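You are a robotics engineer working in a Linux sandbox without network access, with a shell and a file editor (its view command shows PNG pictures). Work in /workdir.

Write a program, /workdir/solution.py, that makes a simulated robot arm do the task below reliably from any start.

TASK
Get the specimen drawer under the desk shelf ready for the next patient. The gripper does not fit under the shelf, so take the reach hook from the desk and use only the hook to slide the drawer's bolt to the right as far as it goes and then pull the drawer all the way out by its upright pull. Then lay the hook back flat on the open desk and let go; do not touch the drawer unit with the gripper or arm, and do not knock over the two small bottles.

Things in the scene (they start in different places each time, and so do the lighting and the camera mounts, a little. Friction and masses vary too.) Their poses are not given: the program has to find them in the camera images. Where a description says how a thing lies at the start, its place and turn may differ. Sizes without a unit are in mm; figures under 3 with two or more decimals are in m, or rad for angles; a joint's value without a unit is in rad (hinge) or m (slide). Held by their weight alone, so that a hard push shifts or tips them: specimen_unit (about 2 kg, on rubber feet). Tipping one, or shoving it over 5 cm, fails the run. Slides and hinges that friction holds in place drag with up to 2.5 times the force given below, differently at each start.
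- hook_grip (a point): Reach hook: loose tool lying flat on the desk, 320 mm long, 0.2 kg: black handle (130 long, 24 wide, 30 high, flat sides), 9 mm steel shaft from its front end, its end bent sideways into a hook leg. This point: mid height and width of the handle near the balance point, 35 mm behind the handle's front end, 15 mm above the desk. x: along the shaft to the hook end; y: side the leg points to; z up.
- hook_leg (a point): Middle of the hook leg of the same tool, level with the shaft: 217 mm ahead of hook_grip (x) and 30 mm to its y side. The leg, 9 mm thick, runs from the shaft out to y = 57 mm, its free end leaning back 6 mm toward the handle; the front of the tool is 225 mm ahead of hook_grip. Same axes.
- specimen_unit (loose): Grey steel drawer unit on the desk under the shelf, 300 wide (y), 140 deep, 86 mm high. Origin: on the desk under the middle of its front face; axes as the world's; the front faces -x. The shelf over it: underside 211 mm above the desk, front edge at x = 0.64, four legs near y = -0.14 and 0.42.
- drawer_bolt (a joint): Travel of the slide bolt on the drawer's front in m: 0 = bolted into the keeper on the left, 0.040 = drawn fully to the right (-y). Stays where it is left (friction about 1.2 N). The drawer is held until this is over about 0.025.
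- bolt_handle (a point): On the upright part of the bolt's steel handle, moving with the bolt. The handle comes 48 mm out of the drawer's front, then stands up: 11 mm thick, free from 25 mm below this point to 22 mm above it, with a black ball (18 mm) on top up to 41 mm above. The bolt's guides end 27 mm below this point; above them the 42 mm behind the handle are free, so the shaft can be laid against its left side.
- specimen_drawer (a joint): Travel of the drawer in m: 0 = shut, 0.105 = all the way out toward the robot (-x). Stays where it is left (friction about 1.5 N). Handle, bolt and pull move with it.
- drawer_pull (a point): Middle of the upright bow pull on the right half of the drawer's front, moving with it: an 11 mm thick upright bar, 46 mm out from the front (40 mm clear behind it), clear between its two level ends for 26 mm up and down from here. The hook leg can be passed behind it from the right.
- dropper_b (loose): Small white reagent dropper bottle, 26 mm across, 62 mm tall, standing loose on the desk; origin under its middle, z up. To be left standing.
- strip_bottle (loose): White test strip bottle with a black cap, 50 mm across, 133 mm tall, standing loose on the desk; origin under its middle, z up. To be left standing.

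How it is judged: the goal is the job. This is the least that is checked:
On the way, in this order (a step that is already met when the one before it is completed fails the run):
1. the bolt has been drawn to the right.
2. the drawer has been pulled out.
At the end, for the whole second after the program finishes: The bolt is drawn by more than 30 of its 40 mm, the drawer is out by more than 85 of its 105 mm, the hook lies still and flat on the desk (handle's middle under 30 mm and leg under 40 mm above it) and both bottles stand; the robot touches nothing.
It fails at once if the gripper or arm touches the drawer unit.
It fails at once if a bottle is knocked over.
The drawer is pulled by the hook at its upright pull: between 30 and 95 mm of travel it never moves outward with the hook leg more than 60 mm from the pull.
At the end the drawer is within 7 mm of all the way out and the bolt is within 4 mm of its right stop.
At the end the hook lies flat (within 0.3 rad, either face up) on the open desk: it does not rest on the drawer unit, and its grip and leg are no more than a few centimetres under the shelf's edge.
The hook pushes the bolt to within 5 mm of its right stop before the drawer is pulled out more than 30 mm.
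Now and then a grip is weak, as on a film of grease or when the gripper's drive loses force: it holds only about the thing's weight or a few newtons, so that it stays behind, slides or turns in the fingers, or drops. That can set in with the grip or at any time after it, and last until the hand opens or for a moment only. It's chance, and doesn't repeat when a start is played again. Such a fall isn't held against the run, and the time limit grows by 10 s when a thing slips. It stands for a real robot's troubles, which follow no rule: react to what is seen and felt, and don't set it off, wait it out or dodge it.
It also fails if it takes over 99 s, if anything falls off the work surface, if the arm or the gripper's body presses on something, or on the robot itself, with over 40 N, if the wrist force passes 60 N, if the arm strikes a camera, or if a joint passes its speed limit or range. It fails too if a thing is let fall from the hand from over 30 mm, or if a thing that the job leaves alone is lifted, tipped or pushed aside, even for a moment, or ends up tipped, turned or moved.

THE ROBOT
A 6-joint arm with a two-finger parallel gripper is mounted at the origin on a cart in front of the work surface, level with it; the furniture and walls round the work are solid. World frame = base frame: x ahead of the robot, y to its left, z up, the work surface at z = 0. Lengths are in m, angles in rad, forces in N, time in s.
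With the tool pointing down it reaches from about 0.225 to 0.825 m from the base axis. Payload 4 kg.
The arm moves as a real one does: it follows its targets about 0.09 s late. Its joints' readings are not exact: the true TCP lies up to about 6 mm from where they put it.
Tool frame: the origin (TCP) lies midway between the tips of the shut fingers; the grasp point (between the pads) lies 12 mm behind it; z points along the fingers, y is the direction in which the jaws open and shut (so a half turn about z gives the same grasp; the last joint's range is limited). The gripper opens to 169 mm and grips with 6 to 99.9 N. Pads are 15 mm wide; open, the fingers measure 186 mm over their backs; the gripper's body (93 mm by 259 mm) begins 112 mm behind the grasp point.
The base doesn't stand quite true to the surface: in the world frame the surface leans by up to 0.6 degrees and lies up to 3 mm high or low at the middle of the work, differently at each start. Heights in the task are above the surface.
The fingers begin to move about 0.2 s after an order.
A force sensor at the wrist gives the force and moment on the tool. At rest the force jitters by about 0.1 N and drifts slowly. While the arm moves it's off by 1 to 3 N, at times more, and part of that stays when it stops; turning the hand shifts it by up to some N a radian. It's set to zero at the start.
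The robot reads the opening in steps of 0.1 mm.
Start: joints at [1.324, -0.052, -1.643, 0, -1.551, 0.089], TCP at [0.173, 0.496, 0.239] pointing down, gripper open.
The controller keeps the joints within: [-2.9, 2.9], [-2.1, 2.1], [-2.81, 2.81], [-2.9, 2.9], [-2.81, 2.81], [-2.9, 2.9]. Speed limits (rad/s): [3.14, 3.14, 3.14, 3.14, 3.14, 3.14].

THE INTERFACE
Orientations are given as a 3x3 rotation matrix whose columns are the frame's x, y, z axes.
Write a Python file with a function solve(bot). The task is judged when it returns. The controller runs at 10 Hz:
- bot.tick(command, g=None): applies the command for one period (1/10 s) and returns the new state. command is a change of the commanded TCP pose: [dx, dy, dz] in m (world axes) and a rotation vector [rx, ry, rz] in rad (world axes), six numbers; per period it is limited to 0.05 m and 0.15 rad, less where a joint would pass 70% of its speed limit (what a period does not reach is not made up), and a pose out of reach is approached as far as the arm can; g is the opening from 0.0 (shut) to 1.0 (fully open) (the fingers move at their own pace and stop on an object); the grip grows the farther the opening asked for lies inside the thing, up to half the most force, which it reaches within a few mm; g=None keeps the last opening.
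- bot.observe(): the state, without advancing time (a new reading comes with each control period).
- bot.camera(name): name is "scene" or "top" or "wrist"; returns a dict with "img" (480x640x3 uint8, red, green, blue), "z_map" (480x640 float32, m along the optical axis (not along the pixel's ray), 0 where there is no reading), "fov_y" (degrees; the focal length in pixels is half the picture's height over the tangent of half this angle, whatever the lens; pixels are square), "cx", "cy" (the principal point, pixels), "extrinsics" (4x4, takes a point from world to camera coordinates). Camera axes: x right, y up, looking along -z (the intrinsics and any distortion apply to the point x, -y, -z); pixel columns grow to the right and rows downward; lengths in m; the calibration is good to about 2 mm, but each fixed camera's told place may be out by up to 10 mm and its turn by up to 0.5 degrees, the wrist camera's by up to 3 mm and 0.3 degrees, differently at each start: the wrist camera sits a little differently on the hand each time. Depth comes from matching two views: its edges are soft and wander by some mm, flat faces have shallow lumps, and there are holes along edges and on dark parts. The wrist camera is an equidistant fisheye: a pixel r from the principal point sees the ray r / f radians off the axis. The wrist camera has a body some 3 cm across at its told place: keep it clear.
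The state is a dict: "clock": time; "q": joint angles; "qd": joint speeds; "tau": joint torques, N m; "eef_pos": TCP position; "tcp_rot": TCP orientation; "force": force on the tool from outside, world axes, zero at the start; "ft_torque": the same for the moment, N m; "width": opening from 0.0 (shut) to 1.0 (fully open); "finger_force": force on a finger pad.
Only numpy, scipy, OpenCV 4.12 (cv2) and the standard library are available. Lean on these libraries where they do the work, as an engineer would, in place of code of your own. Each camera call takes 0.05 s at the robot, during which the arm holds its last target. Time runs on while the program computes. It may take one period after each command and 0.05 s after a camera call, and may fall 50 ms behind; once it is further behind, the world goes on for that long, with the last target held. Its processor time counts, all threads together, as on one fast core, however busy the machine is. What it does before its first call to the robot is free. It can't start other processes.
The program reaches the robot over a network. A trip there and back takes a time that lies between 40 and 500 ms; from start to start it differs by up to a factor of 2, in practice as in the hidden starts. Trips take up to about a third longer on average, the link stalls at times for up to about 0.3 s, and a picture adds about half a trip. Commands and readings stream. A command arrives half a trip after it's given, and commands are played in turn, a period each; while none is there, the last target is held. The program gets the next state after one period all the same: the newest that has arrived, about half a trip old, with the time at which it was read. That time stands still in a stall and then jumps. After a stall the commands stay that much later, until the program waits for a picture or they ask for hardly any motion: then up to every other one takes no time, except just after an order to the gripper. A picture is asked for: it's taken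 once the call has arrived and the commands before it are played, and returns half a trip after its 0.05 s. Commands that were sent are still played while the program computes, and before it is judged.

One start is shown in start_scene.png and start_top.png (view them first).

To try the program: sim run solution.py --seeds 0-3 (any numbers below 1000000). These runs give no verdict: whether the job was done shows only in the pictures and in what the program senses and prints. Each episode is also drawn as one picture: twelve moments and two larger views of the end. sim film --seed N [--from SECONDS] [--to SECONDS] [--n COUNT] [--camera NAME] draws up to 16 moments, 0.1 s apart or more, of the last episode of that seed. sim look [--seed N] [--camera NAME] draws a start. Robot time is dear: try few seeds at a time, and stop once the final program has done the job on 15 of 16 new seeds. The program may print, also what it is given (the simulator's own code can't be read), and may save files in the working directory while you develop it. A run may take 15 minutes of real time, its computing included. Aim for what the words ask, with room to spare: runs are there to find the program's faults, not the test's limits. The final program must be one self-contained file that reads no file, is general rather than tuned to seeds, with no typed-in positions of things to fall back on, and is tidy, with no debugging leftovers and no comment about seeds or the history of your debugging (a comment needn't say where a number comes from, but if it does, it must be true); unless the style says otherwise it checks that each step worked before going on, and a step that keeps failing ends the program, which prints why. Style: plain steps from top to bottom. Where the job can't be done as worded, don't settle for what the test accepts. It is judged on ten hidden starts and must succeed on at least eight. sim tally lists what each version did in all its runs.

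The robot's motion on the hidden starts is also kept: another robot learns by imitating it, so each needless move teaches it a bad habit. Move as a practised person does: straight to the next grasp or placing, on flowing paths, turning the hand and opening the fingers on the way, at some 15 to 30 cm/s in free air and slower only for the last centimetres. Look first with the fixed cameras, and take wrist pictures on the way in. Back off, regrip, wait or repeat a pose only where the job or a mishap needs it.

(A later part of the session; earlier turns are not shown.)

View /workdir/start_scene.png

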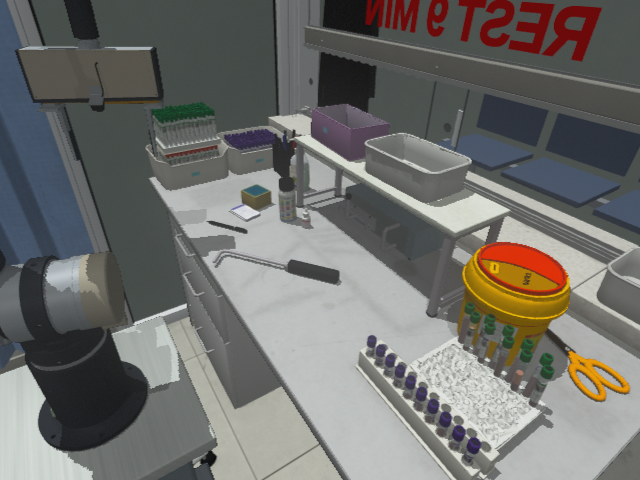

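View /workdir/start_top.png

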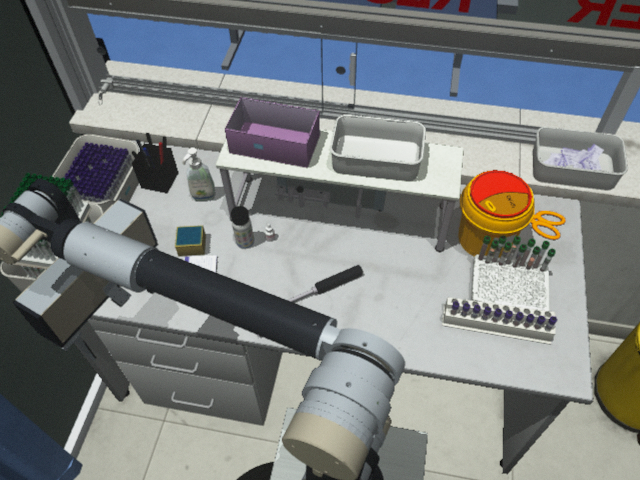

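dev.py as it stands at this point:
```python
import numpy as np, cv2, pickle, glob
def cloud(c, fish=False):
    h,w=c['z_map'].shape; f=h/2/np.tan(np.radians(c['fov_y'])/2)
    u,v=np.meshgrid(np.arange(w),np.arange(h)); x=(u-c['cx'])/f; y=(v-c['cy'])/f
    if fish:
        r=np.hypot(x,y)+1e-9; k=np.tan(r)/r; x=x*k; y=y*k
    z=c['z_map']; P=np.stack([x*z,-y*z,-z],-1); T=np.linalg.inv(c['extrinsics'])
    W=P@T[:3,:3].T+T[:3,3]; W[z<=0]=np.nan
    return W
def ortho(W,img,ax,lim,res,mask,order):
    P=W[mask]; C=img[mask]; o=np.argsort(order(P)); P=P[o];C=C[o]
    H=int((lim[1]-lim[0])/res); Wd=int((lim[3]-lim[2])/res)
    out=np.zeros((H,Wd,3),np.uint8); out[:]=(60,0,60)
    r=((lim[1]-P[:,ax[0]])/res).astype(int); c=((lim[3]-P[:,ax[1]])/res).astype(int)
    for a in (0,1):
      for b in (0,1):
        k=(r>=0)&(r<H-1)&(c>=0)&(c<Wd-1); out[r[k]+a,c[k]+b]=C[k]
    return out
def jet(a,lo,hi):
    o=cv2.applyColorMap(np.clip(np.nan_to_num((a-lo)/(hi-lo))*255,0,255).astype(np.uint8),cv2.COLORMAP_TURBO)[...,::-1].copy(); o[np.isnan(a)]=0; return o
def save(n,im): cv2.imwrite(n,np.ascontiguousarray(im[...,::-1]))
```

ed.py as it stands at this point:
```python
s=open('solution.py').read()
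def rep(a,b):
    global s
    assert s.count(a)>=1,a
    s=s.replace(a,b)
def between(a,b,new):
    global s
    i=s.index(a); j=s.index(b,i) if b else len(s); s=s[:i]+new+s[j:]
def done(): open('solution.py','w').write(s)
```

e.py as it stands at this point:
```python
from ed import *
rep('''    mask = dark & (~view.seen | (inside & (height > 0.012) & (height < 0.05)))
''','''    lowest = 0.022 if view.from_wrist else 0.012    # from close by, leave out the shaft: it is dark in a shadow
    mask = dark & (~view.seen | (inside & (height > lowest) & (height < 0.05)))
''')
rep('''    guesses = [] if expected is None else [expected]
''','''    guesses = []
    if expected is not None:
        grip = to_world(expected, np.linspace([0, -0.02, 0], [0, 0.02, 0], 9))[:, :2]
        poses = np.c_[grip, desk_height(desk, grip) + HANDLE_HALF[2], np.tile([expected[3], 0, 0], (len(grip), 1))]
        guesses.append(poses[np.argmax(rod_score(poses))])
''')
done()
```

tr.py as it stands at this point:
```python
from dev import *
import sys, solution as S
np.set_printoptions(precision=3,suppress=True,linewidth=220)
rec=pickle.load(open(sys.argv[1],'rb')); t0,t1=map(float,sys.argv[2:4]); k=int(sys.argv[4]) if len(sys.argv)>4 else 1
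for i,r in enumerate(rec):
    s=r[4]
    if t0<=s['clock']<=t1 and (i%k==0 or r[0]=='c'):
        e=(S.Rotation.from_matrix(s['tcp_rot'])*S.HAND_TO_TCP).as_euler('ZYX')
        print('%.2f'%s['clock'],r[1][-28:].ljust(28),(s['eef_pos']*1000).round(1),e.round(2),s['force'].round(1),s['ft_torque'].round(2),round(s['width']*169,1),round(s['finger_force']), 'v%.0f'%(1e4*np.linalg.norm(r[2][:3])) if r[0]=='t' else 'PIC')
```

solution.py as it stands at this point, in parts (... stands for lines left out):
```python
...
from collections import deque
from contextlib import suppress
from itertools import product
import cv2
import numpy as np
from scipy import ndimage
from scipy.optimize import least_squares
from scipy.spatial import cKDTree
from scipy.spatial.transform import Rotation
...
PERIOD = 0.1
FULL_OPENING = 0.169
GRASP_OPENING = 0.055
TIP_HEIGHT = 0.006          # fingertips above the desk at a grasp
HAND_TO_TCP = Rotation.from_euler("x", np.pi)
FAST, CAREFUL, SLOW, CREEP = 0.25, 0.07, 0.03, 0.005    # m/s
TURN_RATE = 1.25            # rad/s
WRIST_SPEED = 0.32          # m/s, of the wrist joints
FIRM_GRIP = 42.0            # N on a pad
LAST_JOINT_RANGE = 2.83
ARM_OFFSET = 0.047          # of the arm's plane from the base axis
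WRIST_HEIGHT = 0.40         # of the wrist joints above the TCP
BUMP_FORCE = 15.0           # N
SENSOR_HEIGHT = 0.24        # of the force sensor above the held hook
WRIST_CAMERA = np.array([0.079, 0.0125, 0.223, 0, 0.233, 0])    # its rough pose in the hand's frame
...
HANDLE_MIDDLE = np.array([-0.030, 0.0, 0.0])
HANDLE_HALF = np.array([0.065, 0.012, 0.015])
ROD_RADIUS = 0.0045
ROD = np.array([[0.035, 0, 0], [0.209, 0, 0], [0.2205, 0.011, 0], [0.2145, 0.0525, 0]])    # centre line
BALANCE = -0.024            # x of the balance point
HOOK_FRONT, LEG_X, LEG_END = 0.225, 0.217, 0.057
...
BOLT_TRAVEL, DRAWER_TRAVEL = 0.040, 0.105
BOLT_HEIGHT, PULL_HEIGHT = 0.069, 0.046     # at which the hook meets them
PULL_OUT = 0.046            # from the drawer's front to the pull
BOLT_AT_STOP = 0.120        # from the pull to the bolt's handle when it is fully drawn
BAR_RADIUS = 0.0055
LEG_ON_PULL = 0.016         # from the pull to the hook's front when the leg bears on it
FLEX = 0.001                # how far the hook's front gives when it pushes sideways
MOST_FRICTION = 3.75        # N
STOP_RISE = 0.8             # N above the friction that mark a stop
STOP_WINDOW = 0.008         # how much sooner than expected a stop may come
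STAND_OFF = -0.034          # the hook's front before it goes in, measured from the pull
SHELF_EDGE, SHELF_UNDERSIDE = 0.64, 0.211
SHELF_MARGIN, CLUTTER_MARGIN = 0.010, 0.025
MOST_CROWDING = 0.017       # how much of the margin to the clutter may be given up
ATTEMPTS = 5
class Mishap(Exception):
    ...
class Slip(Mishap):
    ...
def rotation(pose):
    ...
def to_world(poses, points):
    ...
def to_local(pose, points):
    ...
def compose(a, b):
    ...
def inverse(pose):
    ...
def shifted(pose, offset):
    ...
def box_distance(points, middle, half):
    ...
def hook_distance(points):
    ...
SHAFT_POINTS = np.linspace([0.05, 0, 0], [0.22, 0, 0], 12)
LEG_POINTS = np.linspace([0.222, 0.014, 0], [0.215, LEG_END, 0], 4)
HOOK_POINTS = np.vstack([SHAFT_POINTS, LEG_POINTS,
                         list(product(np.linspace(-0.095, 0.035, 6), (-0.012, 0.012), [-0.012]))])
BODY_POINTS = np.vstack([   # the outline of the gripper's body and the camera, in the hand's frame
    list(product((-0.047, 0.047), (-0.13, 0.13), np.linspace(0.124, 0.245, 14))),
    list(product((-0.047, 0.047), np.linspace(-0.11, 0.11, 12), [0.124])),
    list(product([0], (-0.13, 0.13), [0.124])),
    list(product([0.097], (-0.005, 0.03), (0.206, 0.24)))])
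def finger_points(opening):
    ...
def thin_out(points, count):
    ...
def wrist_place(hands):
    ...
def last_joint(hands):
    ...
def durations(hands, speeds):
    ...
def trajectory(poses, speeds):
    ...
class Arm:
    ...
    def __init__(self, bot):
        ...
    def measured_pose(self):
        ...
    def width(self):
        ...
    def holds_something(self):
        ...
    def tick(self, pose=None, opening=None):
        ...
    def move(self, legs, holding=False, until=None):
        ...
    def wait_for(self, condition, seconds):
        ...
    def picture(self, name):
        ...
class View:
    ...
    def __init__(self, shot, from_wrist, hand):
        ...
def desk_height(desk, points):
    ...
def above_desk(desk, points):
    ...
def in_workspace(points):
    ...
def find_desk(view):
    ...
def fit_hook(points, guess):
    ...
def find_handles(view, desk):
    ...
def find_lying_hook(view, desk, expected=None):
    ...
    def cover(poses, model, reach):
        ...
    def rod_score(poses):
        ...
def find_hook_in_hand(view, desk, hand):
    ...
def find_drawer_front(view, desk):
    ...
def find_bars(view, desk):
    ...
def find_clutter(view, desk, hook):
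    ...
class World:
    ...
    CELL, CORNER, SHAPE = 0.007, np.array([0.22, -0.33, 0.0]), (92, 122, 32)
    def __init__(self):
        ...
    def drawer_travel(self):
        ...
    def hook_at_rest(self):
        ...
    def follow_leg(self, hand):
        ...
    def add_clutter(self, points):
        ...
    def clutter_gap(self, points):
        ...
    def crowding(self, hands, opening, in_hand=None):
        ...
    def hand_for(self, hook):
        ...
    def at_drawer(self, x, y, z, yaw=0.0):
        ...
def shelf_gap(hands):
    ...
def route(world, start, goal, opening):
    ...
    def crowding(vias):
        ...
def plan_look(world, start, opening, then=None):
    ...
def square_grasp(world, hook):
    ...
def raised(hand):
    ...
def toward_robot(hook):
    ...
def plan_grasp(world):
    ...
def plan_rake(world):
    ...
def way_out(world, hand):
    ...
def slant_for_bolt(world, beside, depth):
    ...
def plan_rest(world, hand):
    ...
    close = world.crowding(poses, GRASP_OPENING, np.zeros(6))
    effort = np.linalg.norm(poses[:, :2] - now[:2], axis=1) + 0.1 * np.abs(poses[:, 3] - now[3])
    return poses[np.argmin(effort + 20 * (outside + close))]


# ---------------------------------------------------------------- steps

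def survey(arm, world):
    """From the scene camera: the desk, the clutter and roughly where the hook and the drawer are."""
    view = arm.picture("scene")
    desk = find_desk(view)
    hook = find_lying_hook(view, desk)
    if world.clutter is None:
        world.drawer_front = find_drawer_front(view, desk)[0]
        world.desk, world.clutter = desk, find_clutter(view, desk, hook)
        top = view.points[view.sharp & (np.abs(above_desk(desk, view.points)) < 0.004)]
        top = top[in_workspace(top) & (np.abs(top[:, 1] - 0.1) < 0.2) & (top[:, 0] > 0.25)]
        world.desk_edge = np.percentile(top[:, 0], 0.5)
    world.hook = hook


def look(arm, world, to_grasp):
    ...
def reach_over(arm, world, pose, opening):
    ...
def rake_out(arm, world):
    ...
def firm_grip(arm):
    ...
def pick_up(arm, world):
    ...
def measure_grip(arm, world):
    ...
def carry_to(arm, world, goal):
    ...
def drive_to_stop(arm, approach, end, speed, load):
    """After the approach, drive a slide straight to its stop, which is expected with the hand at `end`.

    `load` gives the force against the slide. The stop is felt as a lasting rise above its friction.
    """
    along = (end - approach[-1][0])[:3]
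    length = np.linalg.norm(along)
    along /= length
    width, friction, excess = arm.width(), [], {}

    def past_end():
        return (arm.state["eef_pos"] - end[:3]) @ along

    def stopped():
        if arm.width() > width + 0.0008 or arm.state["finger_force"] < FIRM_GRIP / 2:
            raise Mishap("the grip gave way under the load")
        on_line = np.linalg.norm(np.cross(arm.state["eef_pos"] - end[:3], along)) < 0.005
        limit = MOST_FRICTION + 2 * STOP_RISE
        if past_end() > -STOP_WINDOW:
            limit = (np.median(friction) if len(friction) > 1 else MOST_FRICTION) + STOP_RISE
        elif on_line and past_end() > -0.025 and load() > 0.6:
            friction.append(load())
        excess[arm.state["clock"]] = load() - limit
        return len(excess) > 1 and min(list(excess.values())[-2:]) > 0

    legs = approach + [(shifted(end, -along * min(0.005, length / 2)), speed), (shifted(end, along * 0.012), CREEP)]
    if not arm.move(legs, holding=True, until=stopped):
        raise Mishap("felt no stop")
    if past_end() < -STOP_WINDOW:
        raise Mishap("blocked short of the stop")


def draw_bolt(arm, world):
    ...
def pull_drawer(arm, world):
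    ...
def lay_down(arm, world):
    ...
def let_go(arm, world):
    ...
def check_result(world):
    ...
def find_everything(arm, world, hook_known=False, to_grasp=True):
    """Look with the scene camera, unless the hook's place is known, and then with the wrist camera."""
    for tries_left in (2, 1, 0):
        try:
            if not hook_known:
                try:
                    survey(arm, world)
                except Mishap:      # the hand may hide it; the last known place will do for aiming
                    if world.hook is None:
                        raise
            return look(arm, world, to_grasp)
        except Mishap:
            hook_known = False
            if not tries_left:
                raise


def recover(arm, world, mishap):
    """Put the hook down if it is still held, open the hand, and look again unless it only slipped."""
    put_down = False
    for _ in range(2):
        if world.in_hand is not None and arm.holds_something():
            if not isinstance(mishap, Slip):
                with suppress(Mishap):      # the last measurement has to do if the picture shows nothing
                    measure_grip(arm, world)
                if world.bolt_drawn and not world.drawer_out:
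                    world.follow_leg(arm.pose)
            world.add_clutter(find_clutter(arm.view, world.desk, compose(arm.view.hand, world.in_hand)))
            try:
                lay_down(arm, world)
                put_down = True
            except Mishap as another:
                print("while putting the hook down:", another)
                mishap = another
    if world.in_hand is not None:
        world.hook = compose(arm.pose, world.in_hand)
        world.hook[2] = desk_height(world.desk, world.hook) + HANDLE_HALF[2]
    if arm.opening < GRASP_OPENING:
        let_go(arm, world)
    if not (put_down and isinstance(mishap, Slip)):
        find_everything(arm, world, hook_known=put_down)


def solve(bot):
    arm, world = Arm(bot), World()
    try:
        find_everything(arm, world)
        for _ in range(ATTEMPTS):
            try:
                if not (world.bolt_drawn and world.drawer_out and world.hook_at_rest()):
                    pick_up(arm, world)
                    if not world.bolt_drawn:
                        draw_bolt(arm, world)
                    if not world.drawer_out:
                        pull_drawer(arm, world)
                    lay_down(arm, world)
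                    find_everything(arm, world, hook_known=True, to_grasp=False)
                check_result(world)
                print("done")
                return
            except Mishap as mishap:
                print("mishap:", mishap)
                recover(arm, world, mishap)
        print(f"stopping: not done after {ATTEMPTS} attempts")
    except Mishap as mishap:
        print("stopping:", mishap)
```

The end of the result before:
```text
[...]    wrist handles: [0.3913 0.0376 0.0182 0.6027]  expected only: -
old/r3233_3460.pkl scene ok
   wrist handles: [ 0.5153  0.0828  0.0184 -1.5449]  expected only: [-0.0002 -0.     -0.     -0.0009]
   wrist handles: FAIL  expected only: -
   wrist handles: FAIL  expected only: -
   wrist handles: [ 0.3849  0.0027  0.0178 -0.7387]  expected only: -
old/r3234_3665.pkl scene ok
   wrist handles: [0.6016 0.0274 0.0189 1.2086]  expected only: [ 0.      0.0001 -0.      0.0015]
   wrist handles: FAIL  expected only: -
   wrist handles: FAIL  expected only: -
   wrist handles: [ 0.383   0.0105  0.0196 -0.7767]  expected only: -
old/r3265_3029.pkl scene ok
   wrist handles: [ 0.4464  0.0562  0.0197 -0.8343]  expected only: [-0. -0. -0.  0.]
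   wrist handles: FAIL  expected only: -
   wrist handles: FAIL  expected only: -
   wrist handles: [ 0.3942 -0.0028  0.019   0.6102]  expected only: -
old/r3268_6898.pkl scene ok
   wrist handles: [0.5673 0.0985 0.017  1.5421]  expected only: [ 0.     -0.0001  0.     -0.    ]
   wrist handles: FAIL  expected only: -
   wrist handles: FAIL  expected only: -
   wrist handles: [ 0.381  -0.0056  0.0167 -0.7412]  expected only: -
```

```bash
cd /workdir && cat > top.py <<'EOF'
from dev import *
import sys, solution as S, glob
np.set_printoptions(precision=4,suppress=True,linewidth=200)
def hand(s): return np.r_[s['eef_pos'],(S.Rotation.from_matrix(s['tcp_rot'])*S.HAND_TO_TCP).as_euler('ZYX')]
for f in sorted(glob.glob('data/c*.pkl')):
    d=pickle.load(open(f,'rb'))
    for n in ('scene','top'):
        v=S.View(d[n],False,hand(d['s']))
        try:
            desk=S.find_desk(v); fr=S.find_drawer_front(v,desk)[0]
            top = v.points[v.sharp & (np.abs(S.above_desk(desk, v.points)) < 0.004)]
            top = top[S.in_workspace(top) & (np.abs(top[:, 1] - 0.1) < 0.2) & (top[:, 0] > 0.25)]
            print(f,n,fr[[0,1,3]],round(np.percentile(top[:,0],.5),3),end=' ')
            hk=S.find_lying_hook(v,desk); print(hk[:4],len(S.find_clutter(v,desk,hk)))
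        except S.Mishap as e: print(e)
EOF
python3 top.py
```

```text
data/c0_874.pkl scene [ 0.7622  0.0988 -0.0077] 0.298 [0.4949 0.1007 0.0109 1.0642] 17655
data/c0_874.pkl top [ 0.744   0.1001 -0.0065] 0.313 [0.483  0.1119 0.0091 1.0393] 13970
data/c1_872.pkl scene [ 0.7577  0.1488 -0.0111] 0.289 [0.4214 0.0405 0.0112 0.3721] 16880
data/c1_872.pkl top [ 0.7642  0.1459 -0.0014] 0.365 [0.4298 0.0297 0.0161 0.3766] 12843
data/c2_876.pkl scene [0.7503 0.1006 0.0085] 0.292 [0.4609 0.0596 0.0078 0.8654] 17627
data/c2_876.pkl top [ 0.7454  0.1063 -0.0014] 0.352 [0.4565 0.046  0.0136 0.8505] 13412
data/c3_870.pkl scene [0.769  0.1689 0.0106] 0.292 [0.4418 0.0412 0.0198 1.1638] 16252
data/c3_870.pkl top [ 0.7694  0.1717 -0.0097] 0.354 [0.446  0.0359 0.0136 1.1337] 12722
data/c4_909.pkl scene [0.7572 0.0837 0.0093] 0.287 [0.5169 0.0328 0.0187 2.1157] 17195
data/c4_909.pkl top [ 0.7547  0.0879 -0.0187] 0.32 [ 0.5165  0.0251 -0.0054  2.0929] 12974
data/c5_912.pkl scene [0.7517 0.0799 0.006 ] 0.292 [0.5124 0.1054 0.0115 2.1732] 17930
data/c5_912.pkl top [0.7548 0.1215 0.0207] 0.364 [ 0.5211  0.0951 -0.0058  2.1457] 12924
```

```bash
cd /workdir && cat > e.py <<'EOF'
from ed import *
rep('''def survey(arm, world):
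    """From the scene camera: the desk, the clutter and roughly where the hook and the drawer are."""
    view = arm.picture("scene")
''','''def survey(arm, world, camera):
    """From a fixed camera: the desk, the clutter and roughly where the hook and the drawer are."""
    view = arm.picture(camera)
''')
rep('''    """Look with the scene camera, unless the hook's place is known, and then with the wrist camera."""
    for tries_left in (2, 1, 0):
''','''    """Look with a fixed camera, unless the hook's place is known, and then with the wrist camera."""
    for camera, tries_left in (("scene", 2), ("top", 1), ("scene", 0)):
''')
rep("survey(arm, world)\n                except","survey(arm, world, camera)\n                except")
rep('''        raise Mishap("felt no stop")
''','''        raise Mishap(f"felt no stop: the load is {load():.1f} N and the fingers have been forced "
                     f"{1000 * (arm.width() - width):.1f} mm apart")
''')
rep('''    put_down = False
    for _ in range(2):
''','''    put_down = False
    if isinstance(mishap, Slip):
        hook = compose(arm.view.hand, world.in_hand)
        if above_desk(world.desk, hook) < HANDLE_HALF[2] + 0.005 and abs(hook[4]) < 0.06:   # it never left the desk
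            world.hook = np.r_[hook[:2], desk_height(world.desk, hook) + HANDLE_HALF[2], hook[3], 0, 0]
            world.in_hand, put_down = None, True
    for _ in range(2):
''')
rep('''        print(f"stopping: not done after {ATTEMPTS} attempts")''','''        print(f"stopping: each of {ATTEMPTS} attempts ended in one of the mishaps above")''')
done()
EOF
python3 e.py; awk 'length>120{print NR": "$0}' solution.py; sed -n '/^def find_everything/,$p' solution.py; python3 mk.py draw_bolt/carry_to:1:0.145:8; grep -n FAULT= dbg.py
```

```text
def find_everything(arm, world, hook_known=False, to_grasp=True):
    """Look with a fixed camera, unless the hook's place is known, and then with the wrist camera."""
    for camera, tries_left in (("scene", 2), ("top", 1), ("scene", 0)):
        try:
            if not hook_known:
                try:
                    survey(arm, world, camera)
                except Mishap:      # the hand may hide it; the last known place will do for aiming
                    if world.hook is None:
                        raise
            return look(arm, world, to_grasp)
        except Mishap:
            hook_known = False
            if not tries_left:
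                raise


def recover(arm, world, mishap):
    """Put the hook down if it is still held, open the hand, and look again unless it only slipped."""
    put_down = False
    if isinstance(mishap, Slip):
        hook = compose(arm.view.hand, world.in_hand)
        if above_desk(world.desk, hook) < HANDLE_HALF[2] + 0.005 and abs(hook[4]) < 0.06:   # it never left the desk
            world.hook = np.r_[hook[:2], desk_height(world.desk, hook) + HANDLE_HALF[2], hook[3], 0, 0]
            world.in_hand, put_down = None, True
    for _ in range(2):
        if world.in_hand is not None and arm.holds_something():
            if not isinstance(mishap, Slip):
                with suppress(Mishap):      # the last measurement has to do if the picture shows nothing
                    measure_grip(arm, world)
                if world.bolt_drawn and not world.drawer_out:
                    world.follow_leg(arm.pose)
            world.add_clutter(find_clutter(arm.view, world.desk, compose(arm.view.hand, world.in_hand)))
            try:
                lay_down(arm, world)
                put_down = True
            except Mishap as another:
                print("while putting the hook down:", another)
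                mishap = another
    if world.in_hand is not None:
        world.hook = compose(arm.pose, world.in_hand)
        world.hook[2] = desk_height(world.desk, world.hook) + HANDLE_HALF[2]
    if arm.opening < GRASP_OPENING:
        let_go(arm, world)
    if not (put_down and isinstance(mishap, Slip)):
        find_everything(arm, world, hook_known=put_down)


def solve(bot):
    arm, world = Arm(bot), World()
    try:
        find_everything(arm, world)
        for _ in range(ATTEMPTS):
            try:
                if not (world.bolt_drawn and world.drawer_out and world.hook_at_rest()):
                    pick_up(arm, world)
                    if not world.bolt_drawn:
                        draw_bolt(arm, world)
                    if not world.drawer_out:
                        pull_drawer(arm, world)
                    lay_down(arm, world)
                    find_everything(arm, world, hook_known=True, to_grasp=False)
                check_result(world)
                print("done")
                return
            except Mishap as mishap:
                print("mishap:", mishap)
                recover(arm, world, mishap)
        print(f"stopping: each of {ATTEMPTS} attempts ended in one of the mishaps above")
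    except Mishap as mishap:
        print("stopping:", mishap)
941:FAULT=['draw_bolt/carry_to:1:0.145:8']
```

```bash
cd /workdir && python3 mk.py draw_bolt/carry_to:1:0.1415:30 && sim run dbg.py --seeds 214
```

```text
seed 214: ran (38.08 s, 0.48 s of it while the program computed)
  peaks (forces smoothed over 0.04 s; joint_speed as a share of its limit): {'wrist_N': 8.65, 'joint_speed': 0.47}
  printed:
    INJECT draw_bolt/carry_to/move/tick 5.5167
       in hand [ 0.0231 -0.0046  0.0024  0.0878 -0.0023  0.    ] 0.0163 6
    mishap: the hook has slipped in the fingers
       in hand [ 0.0243 -0.0026  0.0074 -0.0738 -0.0068 -0.0002] 0.0192 48
    mishap: the hook has slipped in the fingers
       in hand [ 0.0261  0.0012  0.0074 -0.0019 -0.0113  0.0001] 0.0024 7
    mishap: the grip has gone weak
       in hand [ 0.0224  0.0006  0.0087 -0.0063 -0.0129 -0.    ] 0.0032 50
       in hand [ 0.022  -0.0009  0.0084  0.0044 -0.0087 -0.    ] 0.0016 50
    seen: bolt drawn 40 mm, drawer out 107 mm
    done
    data/r4285_7324.pkl
seed 214 drawn, picture: /workdir/pics/film_58_214.png
1 run
```

```bash
cd /workdir && python3 tr.py data/r4285_7324.pkl 4.9 18 2
```

```text
4.91 pick_up/tick                 [482.9  55.7  12.6] [ 1.91  0.   -0.  ] [ 0.1 -0.3 -0.1] [-0.02  0.01  0.01] 55.0 0 v0
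5.09 pick_up/wait_for/tick        [482.8  54.9  10. ] [ 1.91  0.   -0.  ] [ 0.2 -0.   0.1] [-0.02  0.    0.01] 55.0 0 v0
5.32 pick_up/wait_for/tick        [482.8  54.5  10. ] [ 1.9  0.  -0. ] [ 0.2 -0.3  0.2] [-0.02  0.02 -0.  ] 53.2 0 v0
5.52 pick_up/wait_for/tick        [481.6  54.1  10. ] [1.9 0.  0. ] [ 0.  -0.2  2.2] [ 0.02  0.04 -0.  ] 23.6 50 v0
5.70 draw_bolt/carry_to/move/tick [481.6  54.1  10. ] [1.9 0.  0. ] [0.1 0.  2.5] [0.01 0.04 0.01] 23.6 50 v33
5.92 draw_bolt/carry_to/move/tick [481.6  54.1  10. ] [1.9 0.  0. ] [-0.1 -0.   2.4] [ 0.01  0.03 -0.01] 23.6 50 v82
6.08 draw_bolt/carry_to/move/tick [481.1  54.   11.5] [1.9 0.  0. ] [ 0.3  0.5 -3.3] [-0.   -0.03  0.01] 23.6 50 v89
6.63 _to/mg2/measure_grip/picture [459.8  57.7  45.5] [ 1.49  0.   -0.  ] [-0.1 -0.1 -1.6] [-0.02  0.01 -0.02] 24.1 6 PIC
6.97 recover/lay_down/move/tick   [459.9  58.7  45.2] [ 1.49  0.   -0.  ] [ 0.5 -0.3 -2.3] [-0.04 -0.02  0.  ] 24.1 6 v45
7.19 recover/lay_down/move/tick   [459.   58.6  44.1] [ 1.49  0.   -0.  ] [-0.1  0.  -1.2] [-0.02  0.03  0.  ] 24.1 6 v53
7.37 recover/lay_down/move/tick   [459.5  58.7  35.2] [ 1.49  0.   -0.  ] [ 0.3 -0.3 -2.3] [0. 0. 0.] 24.1 6 v21
7.58 recover/lay_down/move/tick   [459.1  58.8  25.2] [ 1.5 -0.  -0. ] [ 0.1 -0.3 -2. ] [-0.01 -0.01  0.01] 24.1 6 v14
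7.78 recover/lay_down/move/tick   [459.3  58.7  21.2] [ 1.49 -0.   -0.  ] [ 0.1 -0.  -2.5] [-0.02  0.   -0.01] 24.1 6 v6
7.94 recover/lay_down/move/tick   [459.5  58.7  19.9] [ 1.49 -0.   -0.  ] [ 0.3  0.2 -2.2] [-0.   -0.   -0.01] 24.1 6 v0
8.19 ay_down/let_go/wait_for/tick [459.3  58.6  17.7] [ 1.49 -0.   -0.  ] [ 0.  -0.2 -2. ] [-0.02  0.   -0.  ] 24.1 6 v0
8.39 ay_down/let_go/wait_for/tick [459.3  58.6  17.6] [ 1.49 -0.   -0.  ] [-0.1 -0.4 -1.8] [-0.02  0.    0.01] 24.1 6 v0
8.59 pick_up/move/tick            [459.4  58.6  17.6] [ 1.49 -0.   -0.  ] [ 0.1 -0.1  0.2] [-0.03 -0.01 -0.01] 53.0 0 v5
8.78 pick_up/move/tick            [459.5  58.6  17.6] [ 1.49 -0.   -0.  ] [-0.1 -0.3  0.5] [-0.03  0.01 -0.  ] 55.0 0 v36
8.97 pick_up/move/tick            [459.8  58.2  15.6] [ 1.51 -0.   -0.  ] [-0.2  0.5  0.4] [-0.01  0.02 -0.  ] 55.0 0 v11
9.12 pick_up/tick                 [461.5  57.4  11.7] [ 1.55 -0.    0.  ] [-0.2  0.   0. ] [-0.01  0.01  0.  ] 55.0 0 v0
9.39 pick_up/wait_for/tick        [465.4  57.2   9.3] [ 1.58 -0.   -0.  ] [-0.1 -0.3 -0.2] [-0.02  0.    0.  ] 55.0 0 v0
9.57 pick_up/wait_for/tick        [465.8  57.3   9.6] [ 1.58 -0.   -0.  ] [-0.2 -0.2  0.1] [-0.02  0.01 -0.01] 54.0 0 v0
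9.79 pick_up/wait_for/tick        [464.7  57.    9.7] [ 1.58 -0.    0.  ] [-0.2 -0.2  0.7] [-0.07  0.03  0.  ] 24.1 48 v0
9.97 draw_bolt/carry_to/move/tick [464.7  57.    9.7] [ 1.58 -0.    0.  ] [-0.3 -0.3  0.7] [-0.08  0.02  0.01] 24.1 48 v33
10.19 draw_bolt/carry_to/move/tick [464.7  57.    9.7] [ 1.58 -0.    0.  ] [-0.1 -0.3 -1. ] [-0.1   0.03 -0.01] 24.1 48 v111
10.39 draw_bolt/carry_to/move/tick [464.7  57.1  16. ] [ 1.57 -0.   -0.  ] [ 1.   0.7 -2.3] [ 0.01 -0.06  0.02] 24.1 48 v186
10.58 draw_bolt/carry_to/move/tick [453.2  57.5  33.4] [ 1.47 -0.   -0.01] [ 0.8  0.3 -3.3] [-0.   -0.09  0.02] 24.1 48 v191
10.78 draw_bolt/carry_to/move/tick [419.9  60.2  47. ] [ 1.24 -0.01 -0.01] [ 0.  -0.2 -2.6] [-0.01  0.   -0.  ] 24.1 48 v135
10.99 draw_bolt/carry_to/move/tick [382.5  63.8  60. ] [ 0.99 -0.01 -0.  ] [ 0.3 -0.1 -3.3] [-0.08 -0.02 -0.01] 24.1 48 v224
11.18 draw_bolt/carry_to/move/tick [363.6  78.2  67.8] [ 0.78 -0.   -0.  ] [0.1 0.6 0.1] [-0.08 -0.04  0.  ] 24.1 48 v250
11.39 draw_bolt/carry_to/move/tick [372.  119.8  68.6] [0.58 0.   0.  ] [-1.1  0.9 -1.6] [-0.02  0.    0.  ] 24.1 48 v250
11.59 draw_bolt/carry_to/move/tick [391.6 167.6  68.7] [ 0.41 -0.    0.  ] [ 1.2 -0.2 -3.2] [-0.   -0.01  0.  ] 24.1 48 v237
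11.76 draw_bolt/carry_to/move/tick [407.1 206.2  68.7] [ 0.26 -0.    0.  ] [ 0.9  0.3 -1.5] [ 0.   -0.01 -0.01] 24.1 48 v90
11.96 draw_bolt/carry_to/move/tick [424.9 249.7  68.7] [ 0.09 -0.    0.  ] [ 0.5  1.4 -1.5] [ 0.08 -0.08 -0.01] 24.1 48 v1
12.38 _to/mg2/measure_grip/picture [434.8 273.6  68.2] [ 0. -0. -0.] [ 0.6  0.4 -2.1] [ 0.01 -0.02  0.01] 24.1 48 PIC
12.61 recover/lay_down/move/tick   [434.8 273.7  67.9] [ 0.01 -0.   -0.  ] [ 0.8  0.5 -2.1] [ 0.02 -0.01 -0.01] 24.1 48 v17
12.76 recover/lay_down/move/tick   [434.7 273.7  67.9] [ 0.01 -0.   -0.  ] [ 0.6  0.4 -2.3] [-0.   -0.   -0.01] 24.1 48 v170
13.00 recover/lay_down/move/tick   [427.6 273.2  62.9] [ 0.01  0.   -0.  ] [ 1.2  0.9 -1.4] [-0.    0.06 -0.  ] 24.1 48 v169
13.21 recover/lay_down/move/tick   [402.  273.5  44.3] [ 0.01 -0.   -0.  ] [ 1.2  0.4 -2.5] [-0.02  0.01  0.01] 24.1 48 v36
13.41 recover/lay_down/move/tick   [377.  273.7  25.7] [ 0.01  0.   -0.  ] [-0.8  0.9 -2.4] [ 0.05  0.14 -0.  ] 24.1 48 v18
13.57 recover/lay_down/move/tick   [375.  274.1  20.3] [ 0.01 -0.   -0.  ] [ 0.8  0.2 -2.2] [-0.01 -0.01 -0.01] 24.1 48 v13
13.79 recover/lay_down/move/tick   [375.7 274.8  16.5] [ 0.01 -0.    0.  ] [ 0.4  0.6 -2.1] [ 0.   -0.01 -0.01] 24.1 48 v3
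14.01 recover/lay_down/let_go/tick [375.  274.2  13.3] [ 0.01 -0.   -0.  ] [ 0.7  0.5 -2. ] [ 0.03 -0.03 -0.01] 24.1 48 v0
14.19 ay_down/let_go/wait_for/tick [374.8 274.   12.5] [ 0.01 -0.   -0.  ] [ 0.9  0.7 -2.1] [ 0.02 -0.02 -0.  ] 24.1 48 v0
14.41 ay_down/let_go/wait_for/tick [375.  273.9  12.5] [ 0. -0. -0.] [1.5 1.1 0.7] [ 0.05 -0.08 -0.  ] 29.7 0 v0
14.57 pick_up/move/tick            [375.  273.8  12.5] [ 0. -0. -0.] [0.6 0.8 0.4] [ 0.01 -0.   -0.01] 53.3 0 v3
14.80 pick_up/move/tick            [375.  273.8  12.5] [ 0. -0. -0.] [0.6 0.8 0.1] [ 0.01  0.   -0.01] 55.0 0 v11
14.98 pick_up/move/tick            [375.  273.8  12.4] [-0. -0. -0.] [0.9 0.8 0.3] [ 0.02 -0.01 -0.  ] 55.0 0 v1
15.21 pick_up/wait_for/tick        [375.1 273.2  10.4] [-0.05 -0.   -0.  ] [0.8 0.9 0.3] [ 0.01 -0.01 -0.01] 55.0 0 v0
15.41 pick_up/wait_for/tick        [375.1 273.    9.4] [-0.07 -0.   -0.  ] [0.8 0.8 0.3] [ 0.02 -0.01 -0.  ] 55.0 0 v0
15.61 pick_up/wait_for/tick        [375.2 273.    9.4] [-0.07 -0.   -0.  ] [0.8 0.8 0.2] [ 0.02 -0.01 -0.01] 44.8 0 v0
15.78 pick_up/wait_for/tick        [375.2 273.1   9.4] [-0.06 -0.   -0.  ] [0.7 0.6 0.6] [ 0.03 -0.01 -0.01] 23.6 50 v0
15.99 draw_bolt/carry_to/move/tick [375.2 273.1   9.4] [-0.07 -0.   -0.  ] [1.  0.9 0.5] [ 0.09 -0.04 -0.02] 23.9 7 v34
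16.36 _to/mg2/measure_grip/picture [373.8 271.8  10.7] [-0.07  0.   -0.  ] [ 0.5  0.9 -0.6] [ 0.14 -0.02 -0.01] 23.9 7 PIC
16.47 recover/let_go/tick          [373.9 271.8  11.4] [-0.07  0.   -0.  ] [ 0.8  0.3 -0.6] [-0.04  0.01  0.  ] 23.9 7 v0
16.62 recover/let_go/wait_for/tick [374.2 271.8  12.5] [-0.07  0.   -0.  ] [ 0.7  0.3 -0.4] [-0.04  0.02 -0.  ] 23.9 7 v0
16.87 recover/let_go/wait_for/tick [375.6 272.7  13.4] [-0.07 -0.   -0.  ] [0.9 0.9 0. ] [ 0.03 -0.03 -0.01] 41.4 0 v0
17.03 pick_up/move/tick            [375.7 272.8  13.6] [-0.07 -0.   -0.  ] [0.9 0.7 0.1] [ 0.   -0.02 -0.  ] 54.6 0 v13
17.27 pick_up/move/tick            [375.7 272.8  13.6] [-0.07 -0.   -0.  ] [ 0.9  0.7 -0. ] [ 0.01 -0.02 -0.01] 55.0 0 v10
17.47 pick_up/tick                 [376.5 273.4  12. ] [-0.07 -0.   -0.  ] [ 0.8  0.9 -0.3] [ 0.01 -0.03 -0.  ] 55.0 0 v0
17.67 pick_up/wait_for/tick        [377.  273.8   9.8] [-0.07 -0.   -0.  ] [ 0.9  0.8 -0.1] [ 0.02 -0.02 -0.01] 55.0 0 v0
17.88 pick_up/wait_for/tick        [377.1 273.8   9.5] [-0.07 -0.   -0.  ] [ 0.7  0.6 -0.1] [ 0.01 -0.02 -0.  ] 49.5 0 v0
```

```bash
cd /workdir && cat > e.py <<'EOF'
from ed import *
rep('''        if above_desk(world.desk, hook) < HANDLE_HALF[2] + 0.005 and abs(hook[4]) < 0.06:   # it never left the desk
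            world.hook = np.r_[hook[:2], desk_height(world.desk, hook) + HANDLE_HALF[2], hook[3], 0, 0]
            world.in_hand, put_down = None, True
''','''        if above_desk(world.desk, hook) < HANDLE_HALF[2] + 0.005 and abs(hook[4]) < 0.06:   # it never left the desk
            world.hook, world.in_hand, put_down = hook, None, True
''')
rep('''    if not (put_down and isinstance(mishap, Slip)):
        find_everything(arm, world, hook_known=put_down)
''','''    if put_down and isinstance(mishap, Slip):
        with suppress(Mishap):      # a full look follows if the hook is not between the fingers
            view = arm.picture("wrist")
            world.hook = compose(view.hand, find_hook_in_hand(view, world.desk, view.hand))
            return
    find_everything(arm, world, hook_known=put_down)
''')
rep('"""Put the hook down if it is still held, open the hand, and look again unless it only slipped."""','"""Put the hook down if it is still held, open the hand, and see how things lie now."""')
done()
EOF
python3 e.py; awk 'length>120{print NR": "$0}' solution.py; python3 mk.py draw_bolt/carry_to:1:0.1415:30 && sim run dbg.py --seeds 214
```

```text
seed 214: ran (31.17 s, 0.36 s of it while the program computed)
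  peaks (forces smoothed over 0.04 s; joint_speed as a share of its limit): {'wrist_N': 8.63, 'joint_speed': 0.47}
  printed:
    INJECT draw_bolt/carry_to/move/tick 5.525
       in hand [ 0.0216 -0.005   0.002   0.0915  0.0005  0.    ] 0.0173 7
    mishap: the hook has slipped in the fingers
       in hand [ 0.0221 -0.0015  0.0066  0.0146  0.0034  0.    ] 0.0033 50
       in hand [ 0.022  -0.0011  0.0069  0.0037  0.0043  0.0001] 0.0021 50
    seen: bolt drawn 40 mm, drawer out 106 mm
    done
    data/r4346_7324.pkl
seed 214 drawn, picture: /workdir/pics/film_59_214.png
1 run
```

```bash
cd /workdir && sim run solution.py --seeds 300-303 | grep -v drawn,.picture
```

```bash
cd /workdir && sim run solution.py --seeds 304-307 | grep -v drawn,.picture
```

```text
seed 300: ran (28.17 s, 0.22 s of it while the program computed)
  peaks (forces smoothed over 0.04 s; joint_speed as a share of its limit): {'wrist_N': 7.56, 'joint_speed': 0.45}
  printed:
    seen: bolt drawn 40 mm, drawer out 111 mm
    done
seed 301: ran (24.19 s, 0.24 s of it while the program computed)
  peaks (forces smoothed over 0.04 s; joint_speed as a share of its limit): {'wrist_N': 7.61, 'joint_speed': 0.47}
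  printed:
    seen: bolt drawn 40 mm, drawer out 107 mm
    done
seed 302: ran (25.17 s, 0.26 s of it while the program computed)
  peaks (forces smoothed over 0.04 s; joint_speed as a share of its limit): {'wrist_N': 8.51, 'joint_speed': 0.42}
  printed:
    seen: bolt drawn 41 mm, drawer out 105 mm
    done
seed 303: ran (26.73 s, 0.23 s of it while the program computed)
  peaks (forces smoothed over 0.04 s; joint_speed as a share of its limit): {'wrist_N': 6.85, 'joint_speed': 0.46}
  printed:
    seen: bolt drawn 40 mm, drawer out 109 mm
    done
4 run
```

```text
seed 304: ran (25.27 s, 0.26 s of it while the program computed)
  peaks (forces smoothed over 0.04 s; joint_speed as a share of its limit): {'wrist_N': 7.21, 'joint_speed': 0.44}
  printed:
    seen: bolt drawn 41 mm, drawer out 104 mm
    done
seed 305: ran (26.38 s, 0.3 s of it while the program computed)
  peaks (forces smoothed over 0.04 s; joint_speed as a share of its limit): {'wrist_N': 8.48, 'joint_speed': 0.44}
  printed:
    seen: bolt drawn 40 mm, drawer out 108 mm
    done
seed 306: ran (25.62 s, 0.25 s of it while the program computed)
  peaks (forces smoothed over 0.04 s; joint_speed as a share of its limit): {'wrist_N': 7.34, 'joint_speed': 0.42}
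  printed:
    seen: bolt drawn 43 mm, drawer out 105 mm
    done
seed 307: ran (26.85 s, 0.26 s of it while the program computed)
  peaks (forces smoothed over 0.04 s; joint_speed as a share of its limit): {'wrist_N': 8.37, 'joint_speed': 0.46}
  printed:
    seen: bolt drawn 39 mm, drawer out 110 mm
    done
4 run
```

```bash
cd /workdir && sim run solution.py --seeds 308-311 | grep -v drawn,.picture
```

```bash
cd /workdir && sim run solution.py --seeds 312-315 | grep -v drawn,.picture; sim tally | tail -3; ls pics/*_3[01]?.png
```

```text
seed 308: ran (26.06 s, 0.23 s of it while the program computed)
  peaks (forces smoothed over 0.04 s; joint_speed as a share of its limit): {'wrist_N': 8.07, 'joint_speed': 0.45}
  printed:
    seen: bolt drawn 42 mm, drawer out 115 mm
    done
seed 309: ran (25.5 s, 0.14 s of it while the program computed)
  peaks (forces smoothed over 0.04 s; joint_speed as a share of its limit): {'wrist_N': 8.95, 'joint_speed': 0.45}
  printed:
    seen: bolt drawn 41 mm, drawer out 107 mm
    done
seed 310: ran (27.01 s, 0.27 s of it while the program computed)
  peaks (forces smoothed over 0.04 s; joint_speed as a share of its limit): {'wrist_N': 7.59, 'joint_speed': 0.41}
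  printed:
    seen: bolt drawn 39 mm, drawer out 107 mm
    done
seed 311: ran (24.72 s, 0.26 s of it while the program computed)
  peaks (forces smoothed over 0.04 s; joint_speed as a share of its limit): {'wrist_N': 8.29, 'joint_speed': 0.43}
  printed:
    seen: bolt drawn 40 mm, drawer out 109 mm
    done
4 run
```

```text
seed 312: ran (26.6 s, 0.23 s of it while the program computed)
  peaks (forces smoothed over 0.04 s; joint_speed as a share of its limit): {'wrist_N': 9.39, 'joint_speed': 0.46}
  printed:
    seen: bolt drawn 38 mm, drawer out 107 mm
    done
seed 313: ran (31.46 s, 0.23 s of it while the program computed)
  peaks (forces smoothed over 0.04 s; joint_speed as a share of its limit): {'wrist_N': 7.48, 'joint_speed': 0.52}
  printed:
    seen: bolt drawn 40 mm, drawer out 111 mm
    done
seed 314: ran (23.8 s, 0.27 s of it while the program computed)
  peaks (forces smoothed over 0.04 s; joint_speed as a share of its limit): {'wrist_N': 8.82, 'joint_speed': 0.44}
  printed:
    seen: bolt drawn 41 mm, drawer out 104 mm
    done
seed 315: ran (32.39 s, 0.3 s of it while the program computed)
  peaks (forces smoothed over 0.04 s; joint_speed as a share of its limit): {'wrist_N': 7.22, 'joint_speed': 0.53}
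  printed:
    seen: bolt drawn 41 mm, drawer out 108 mm
    done
4 run
version 15, dbg.py: 1 runs, on seeds 214; peak wrist force 9 N, highest fall 2 mm
version 16, dbg.py: 1 runs, on seeds 214; peak wrist force 9 N, highest fall 2 mm
version 17, solution.py as it stands: 16 runs, on seeds 300-315; peak wrist force 9 N, highest fall 1 mm
pics/film_63_300.png
pics/film_63_301.png
pics/film_63_302.png
pics/film_63_303.png
pics/film_67_304.png
pics/film_67_305.png
pics/film_67_306.png
pics/film_67_307.png
pics/film_71_308.png
pics/film_71_309.png
pics/film_71_310.png
pics/film_71_311.png
pics/film_75_312.png
pics/film_75_313.png
pics/film_75_314.png
pics/film_75_315.png
```

```bash
cd /workdir && python3 - <<'EOF'
import cv2,glob,numpy as np
fs=sorted(glob.glob('pics/film_*_3[01]?.png'),key=lambda f:f[-7:])
for k in (0,1):
    t=[]
    for f in fs[8*k:8*k+8]:
        im=cv2.imread(f); a=np.hstack([im[675:975,150:600],cv2.resize(im[830:1030,730:1030],(450,300))]).copy()
        cv2.putText(a,f[-7:-4],(5,290),0,.8,(0,255,255),2); t.append(a)
    cv2.imwrite('end%d.png'%k,np.vstack([np.hstack(t[i:i+2]) for i in range(0,8,2)]))
EOF
grep -nE "seed|debug|open\(|TODO" solution.py; python3 -m py_compile solution.py && wc -l solution.py
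```

View /workdir/end0.png

View /workdir/end1.png

```text
942 solution.py
```

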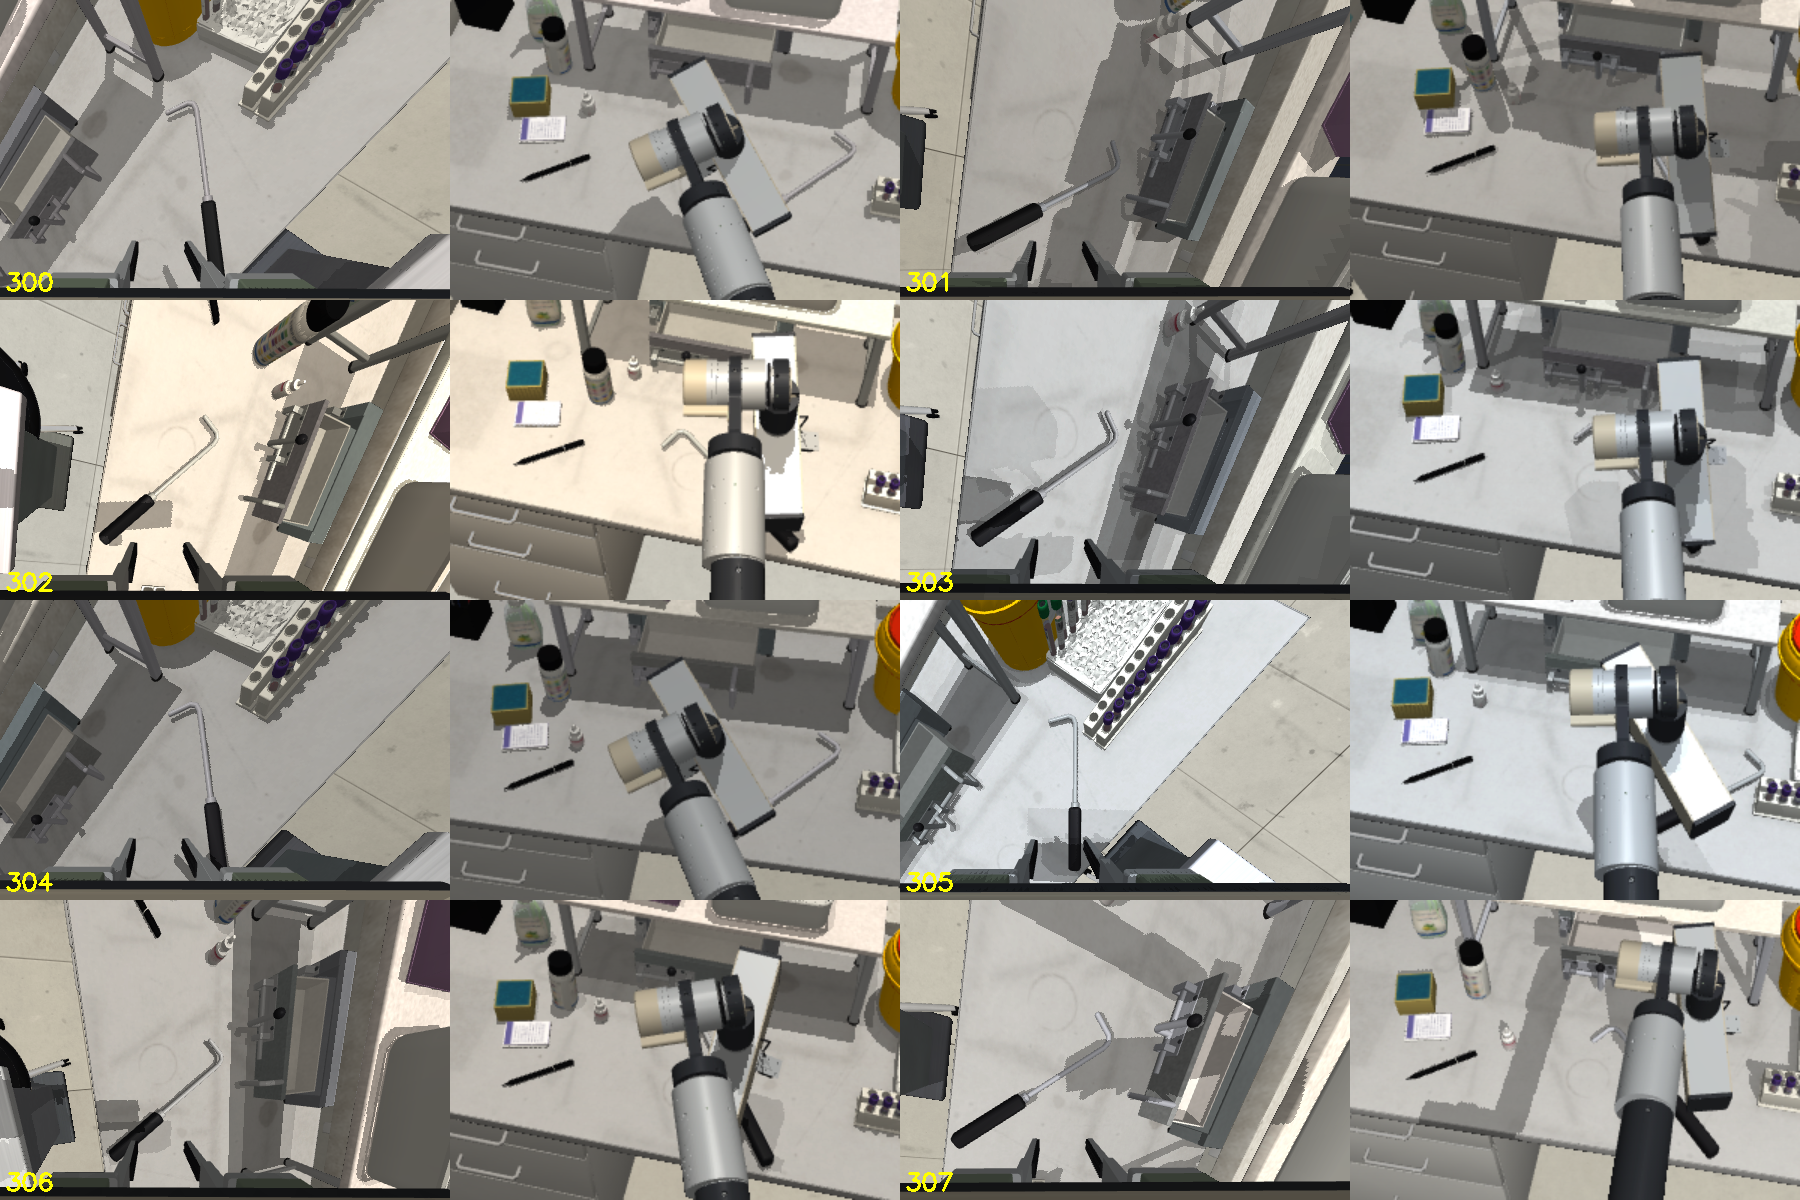

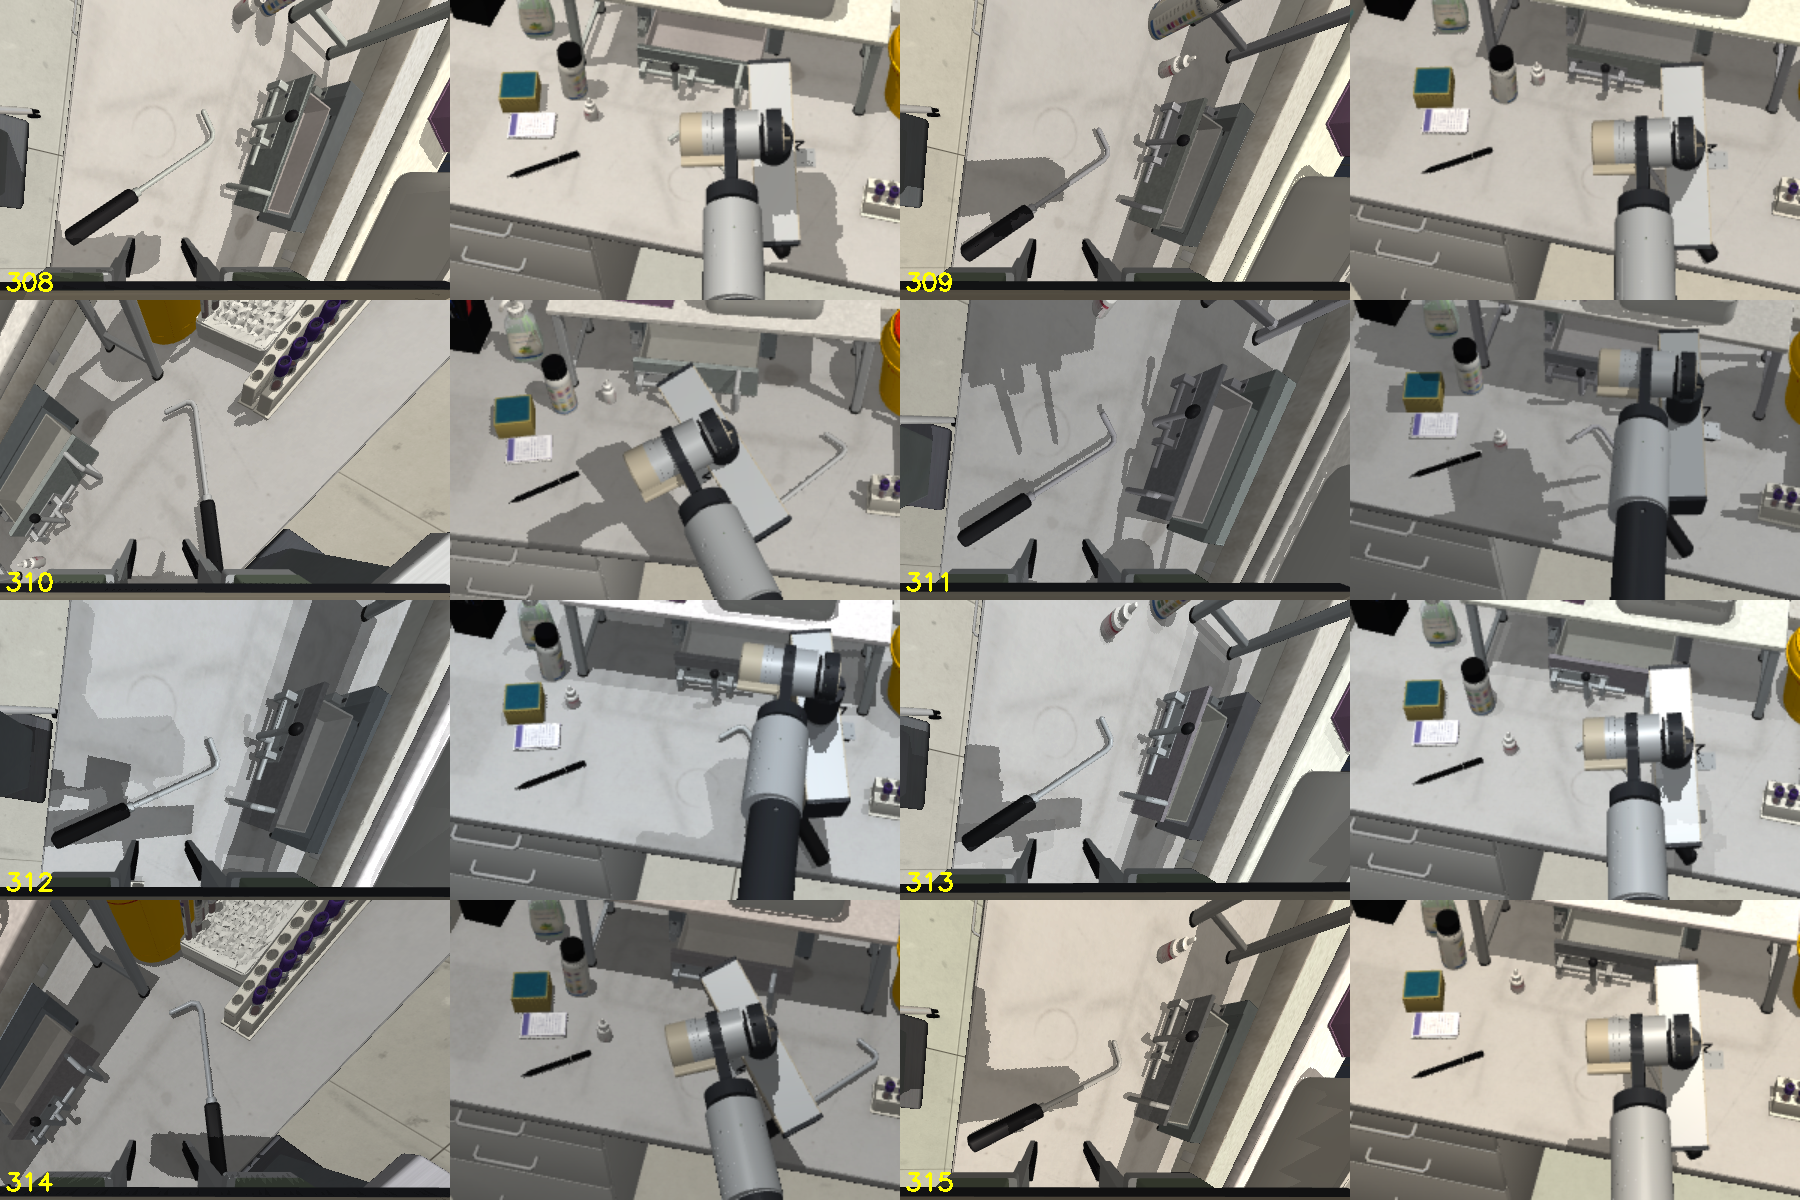

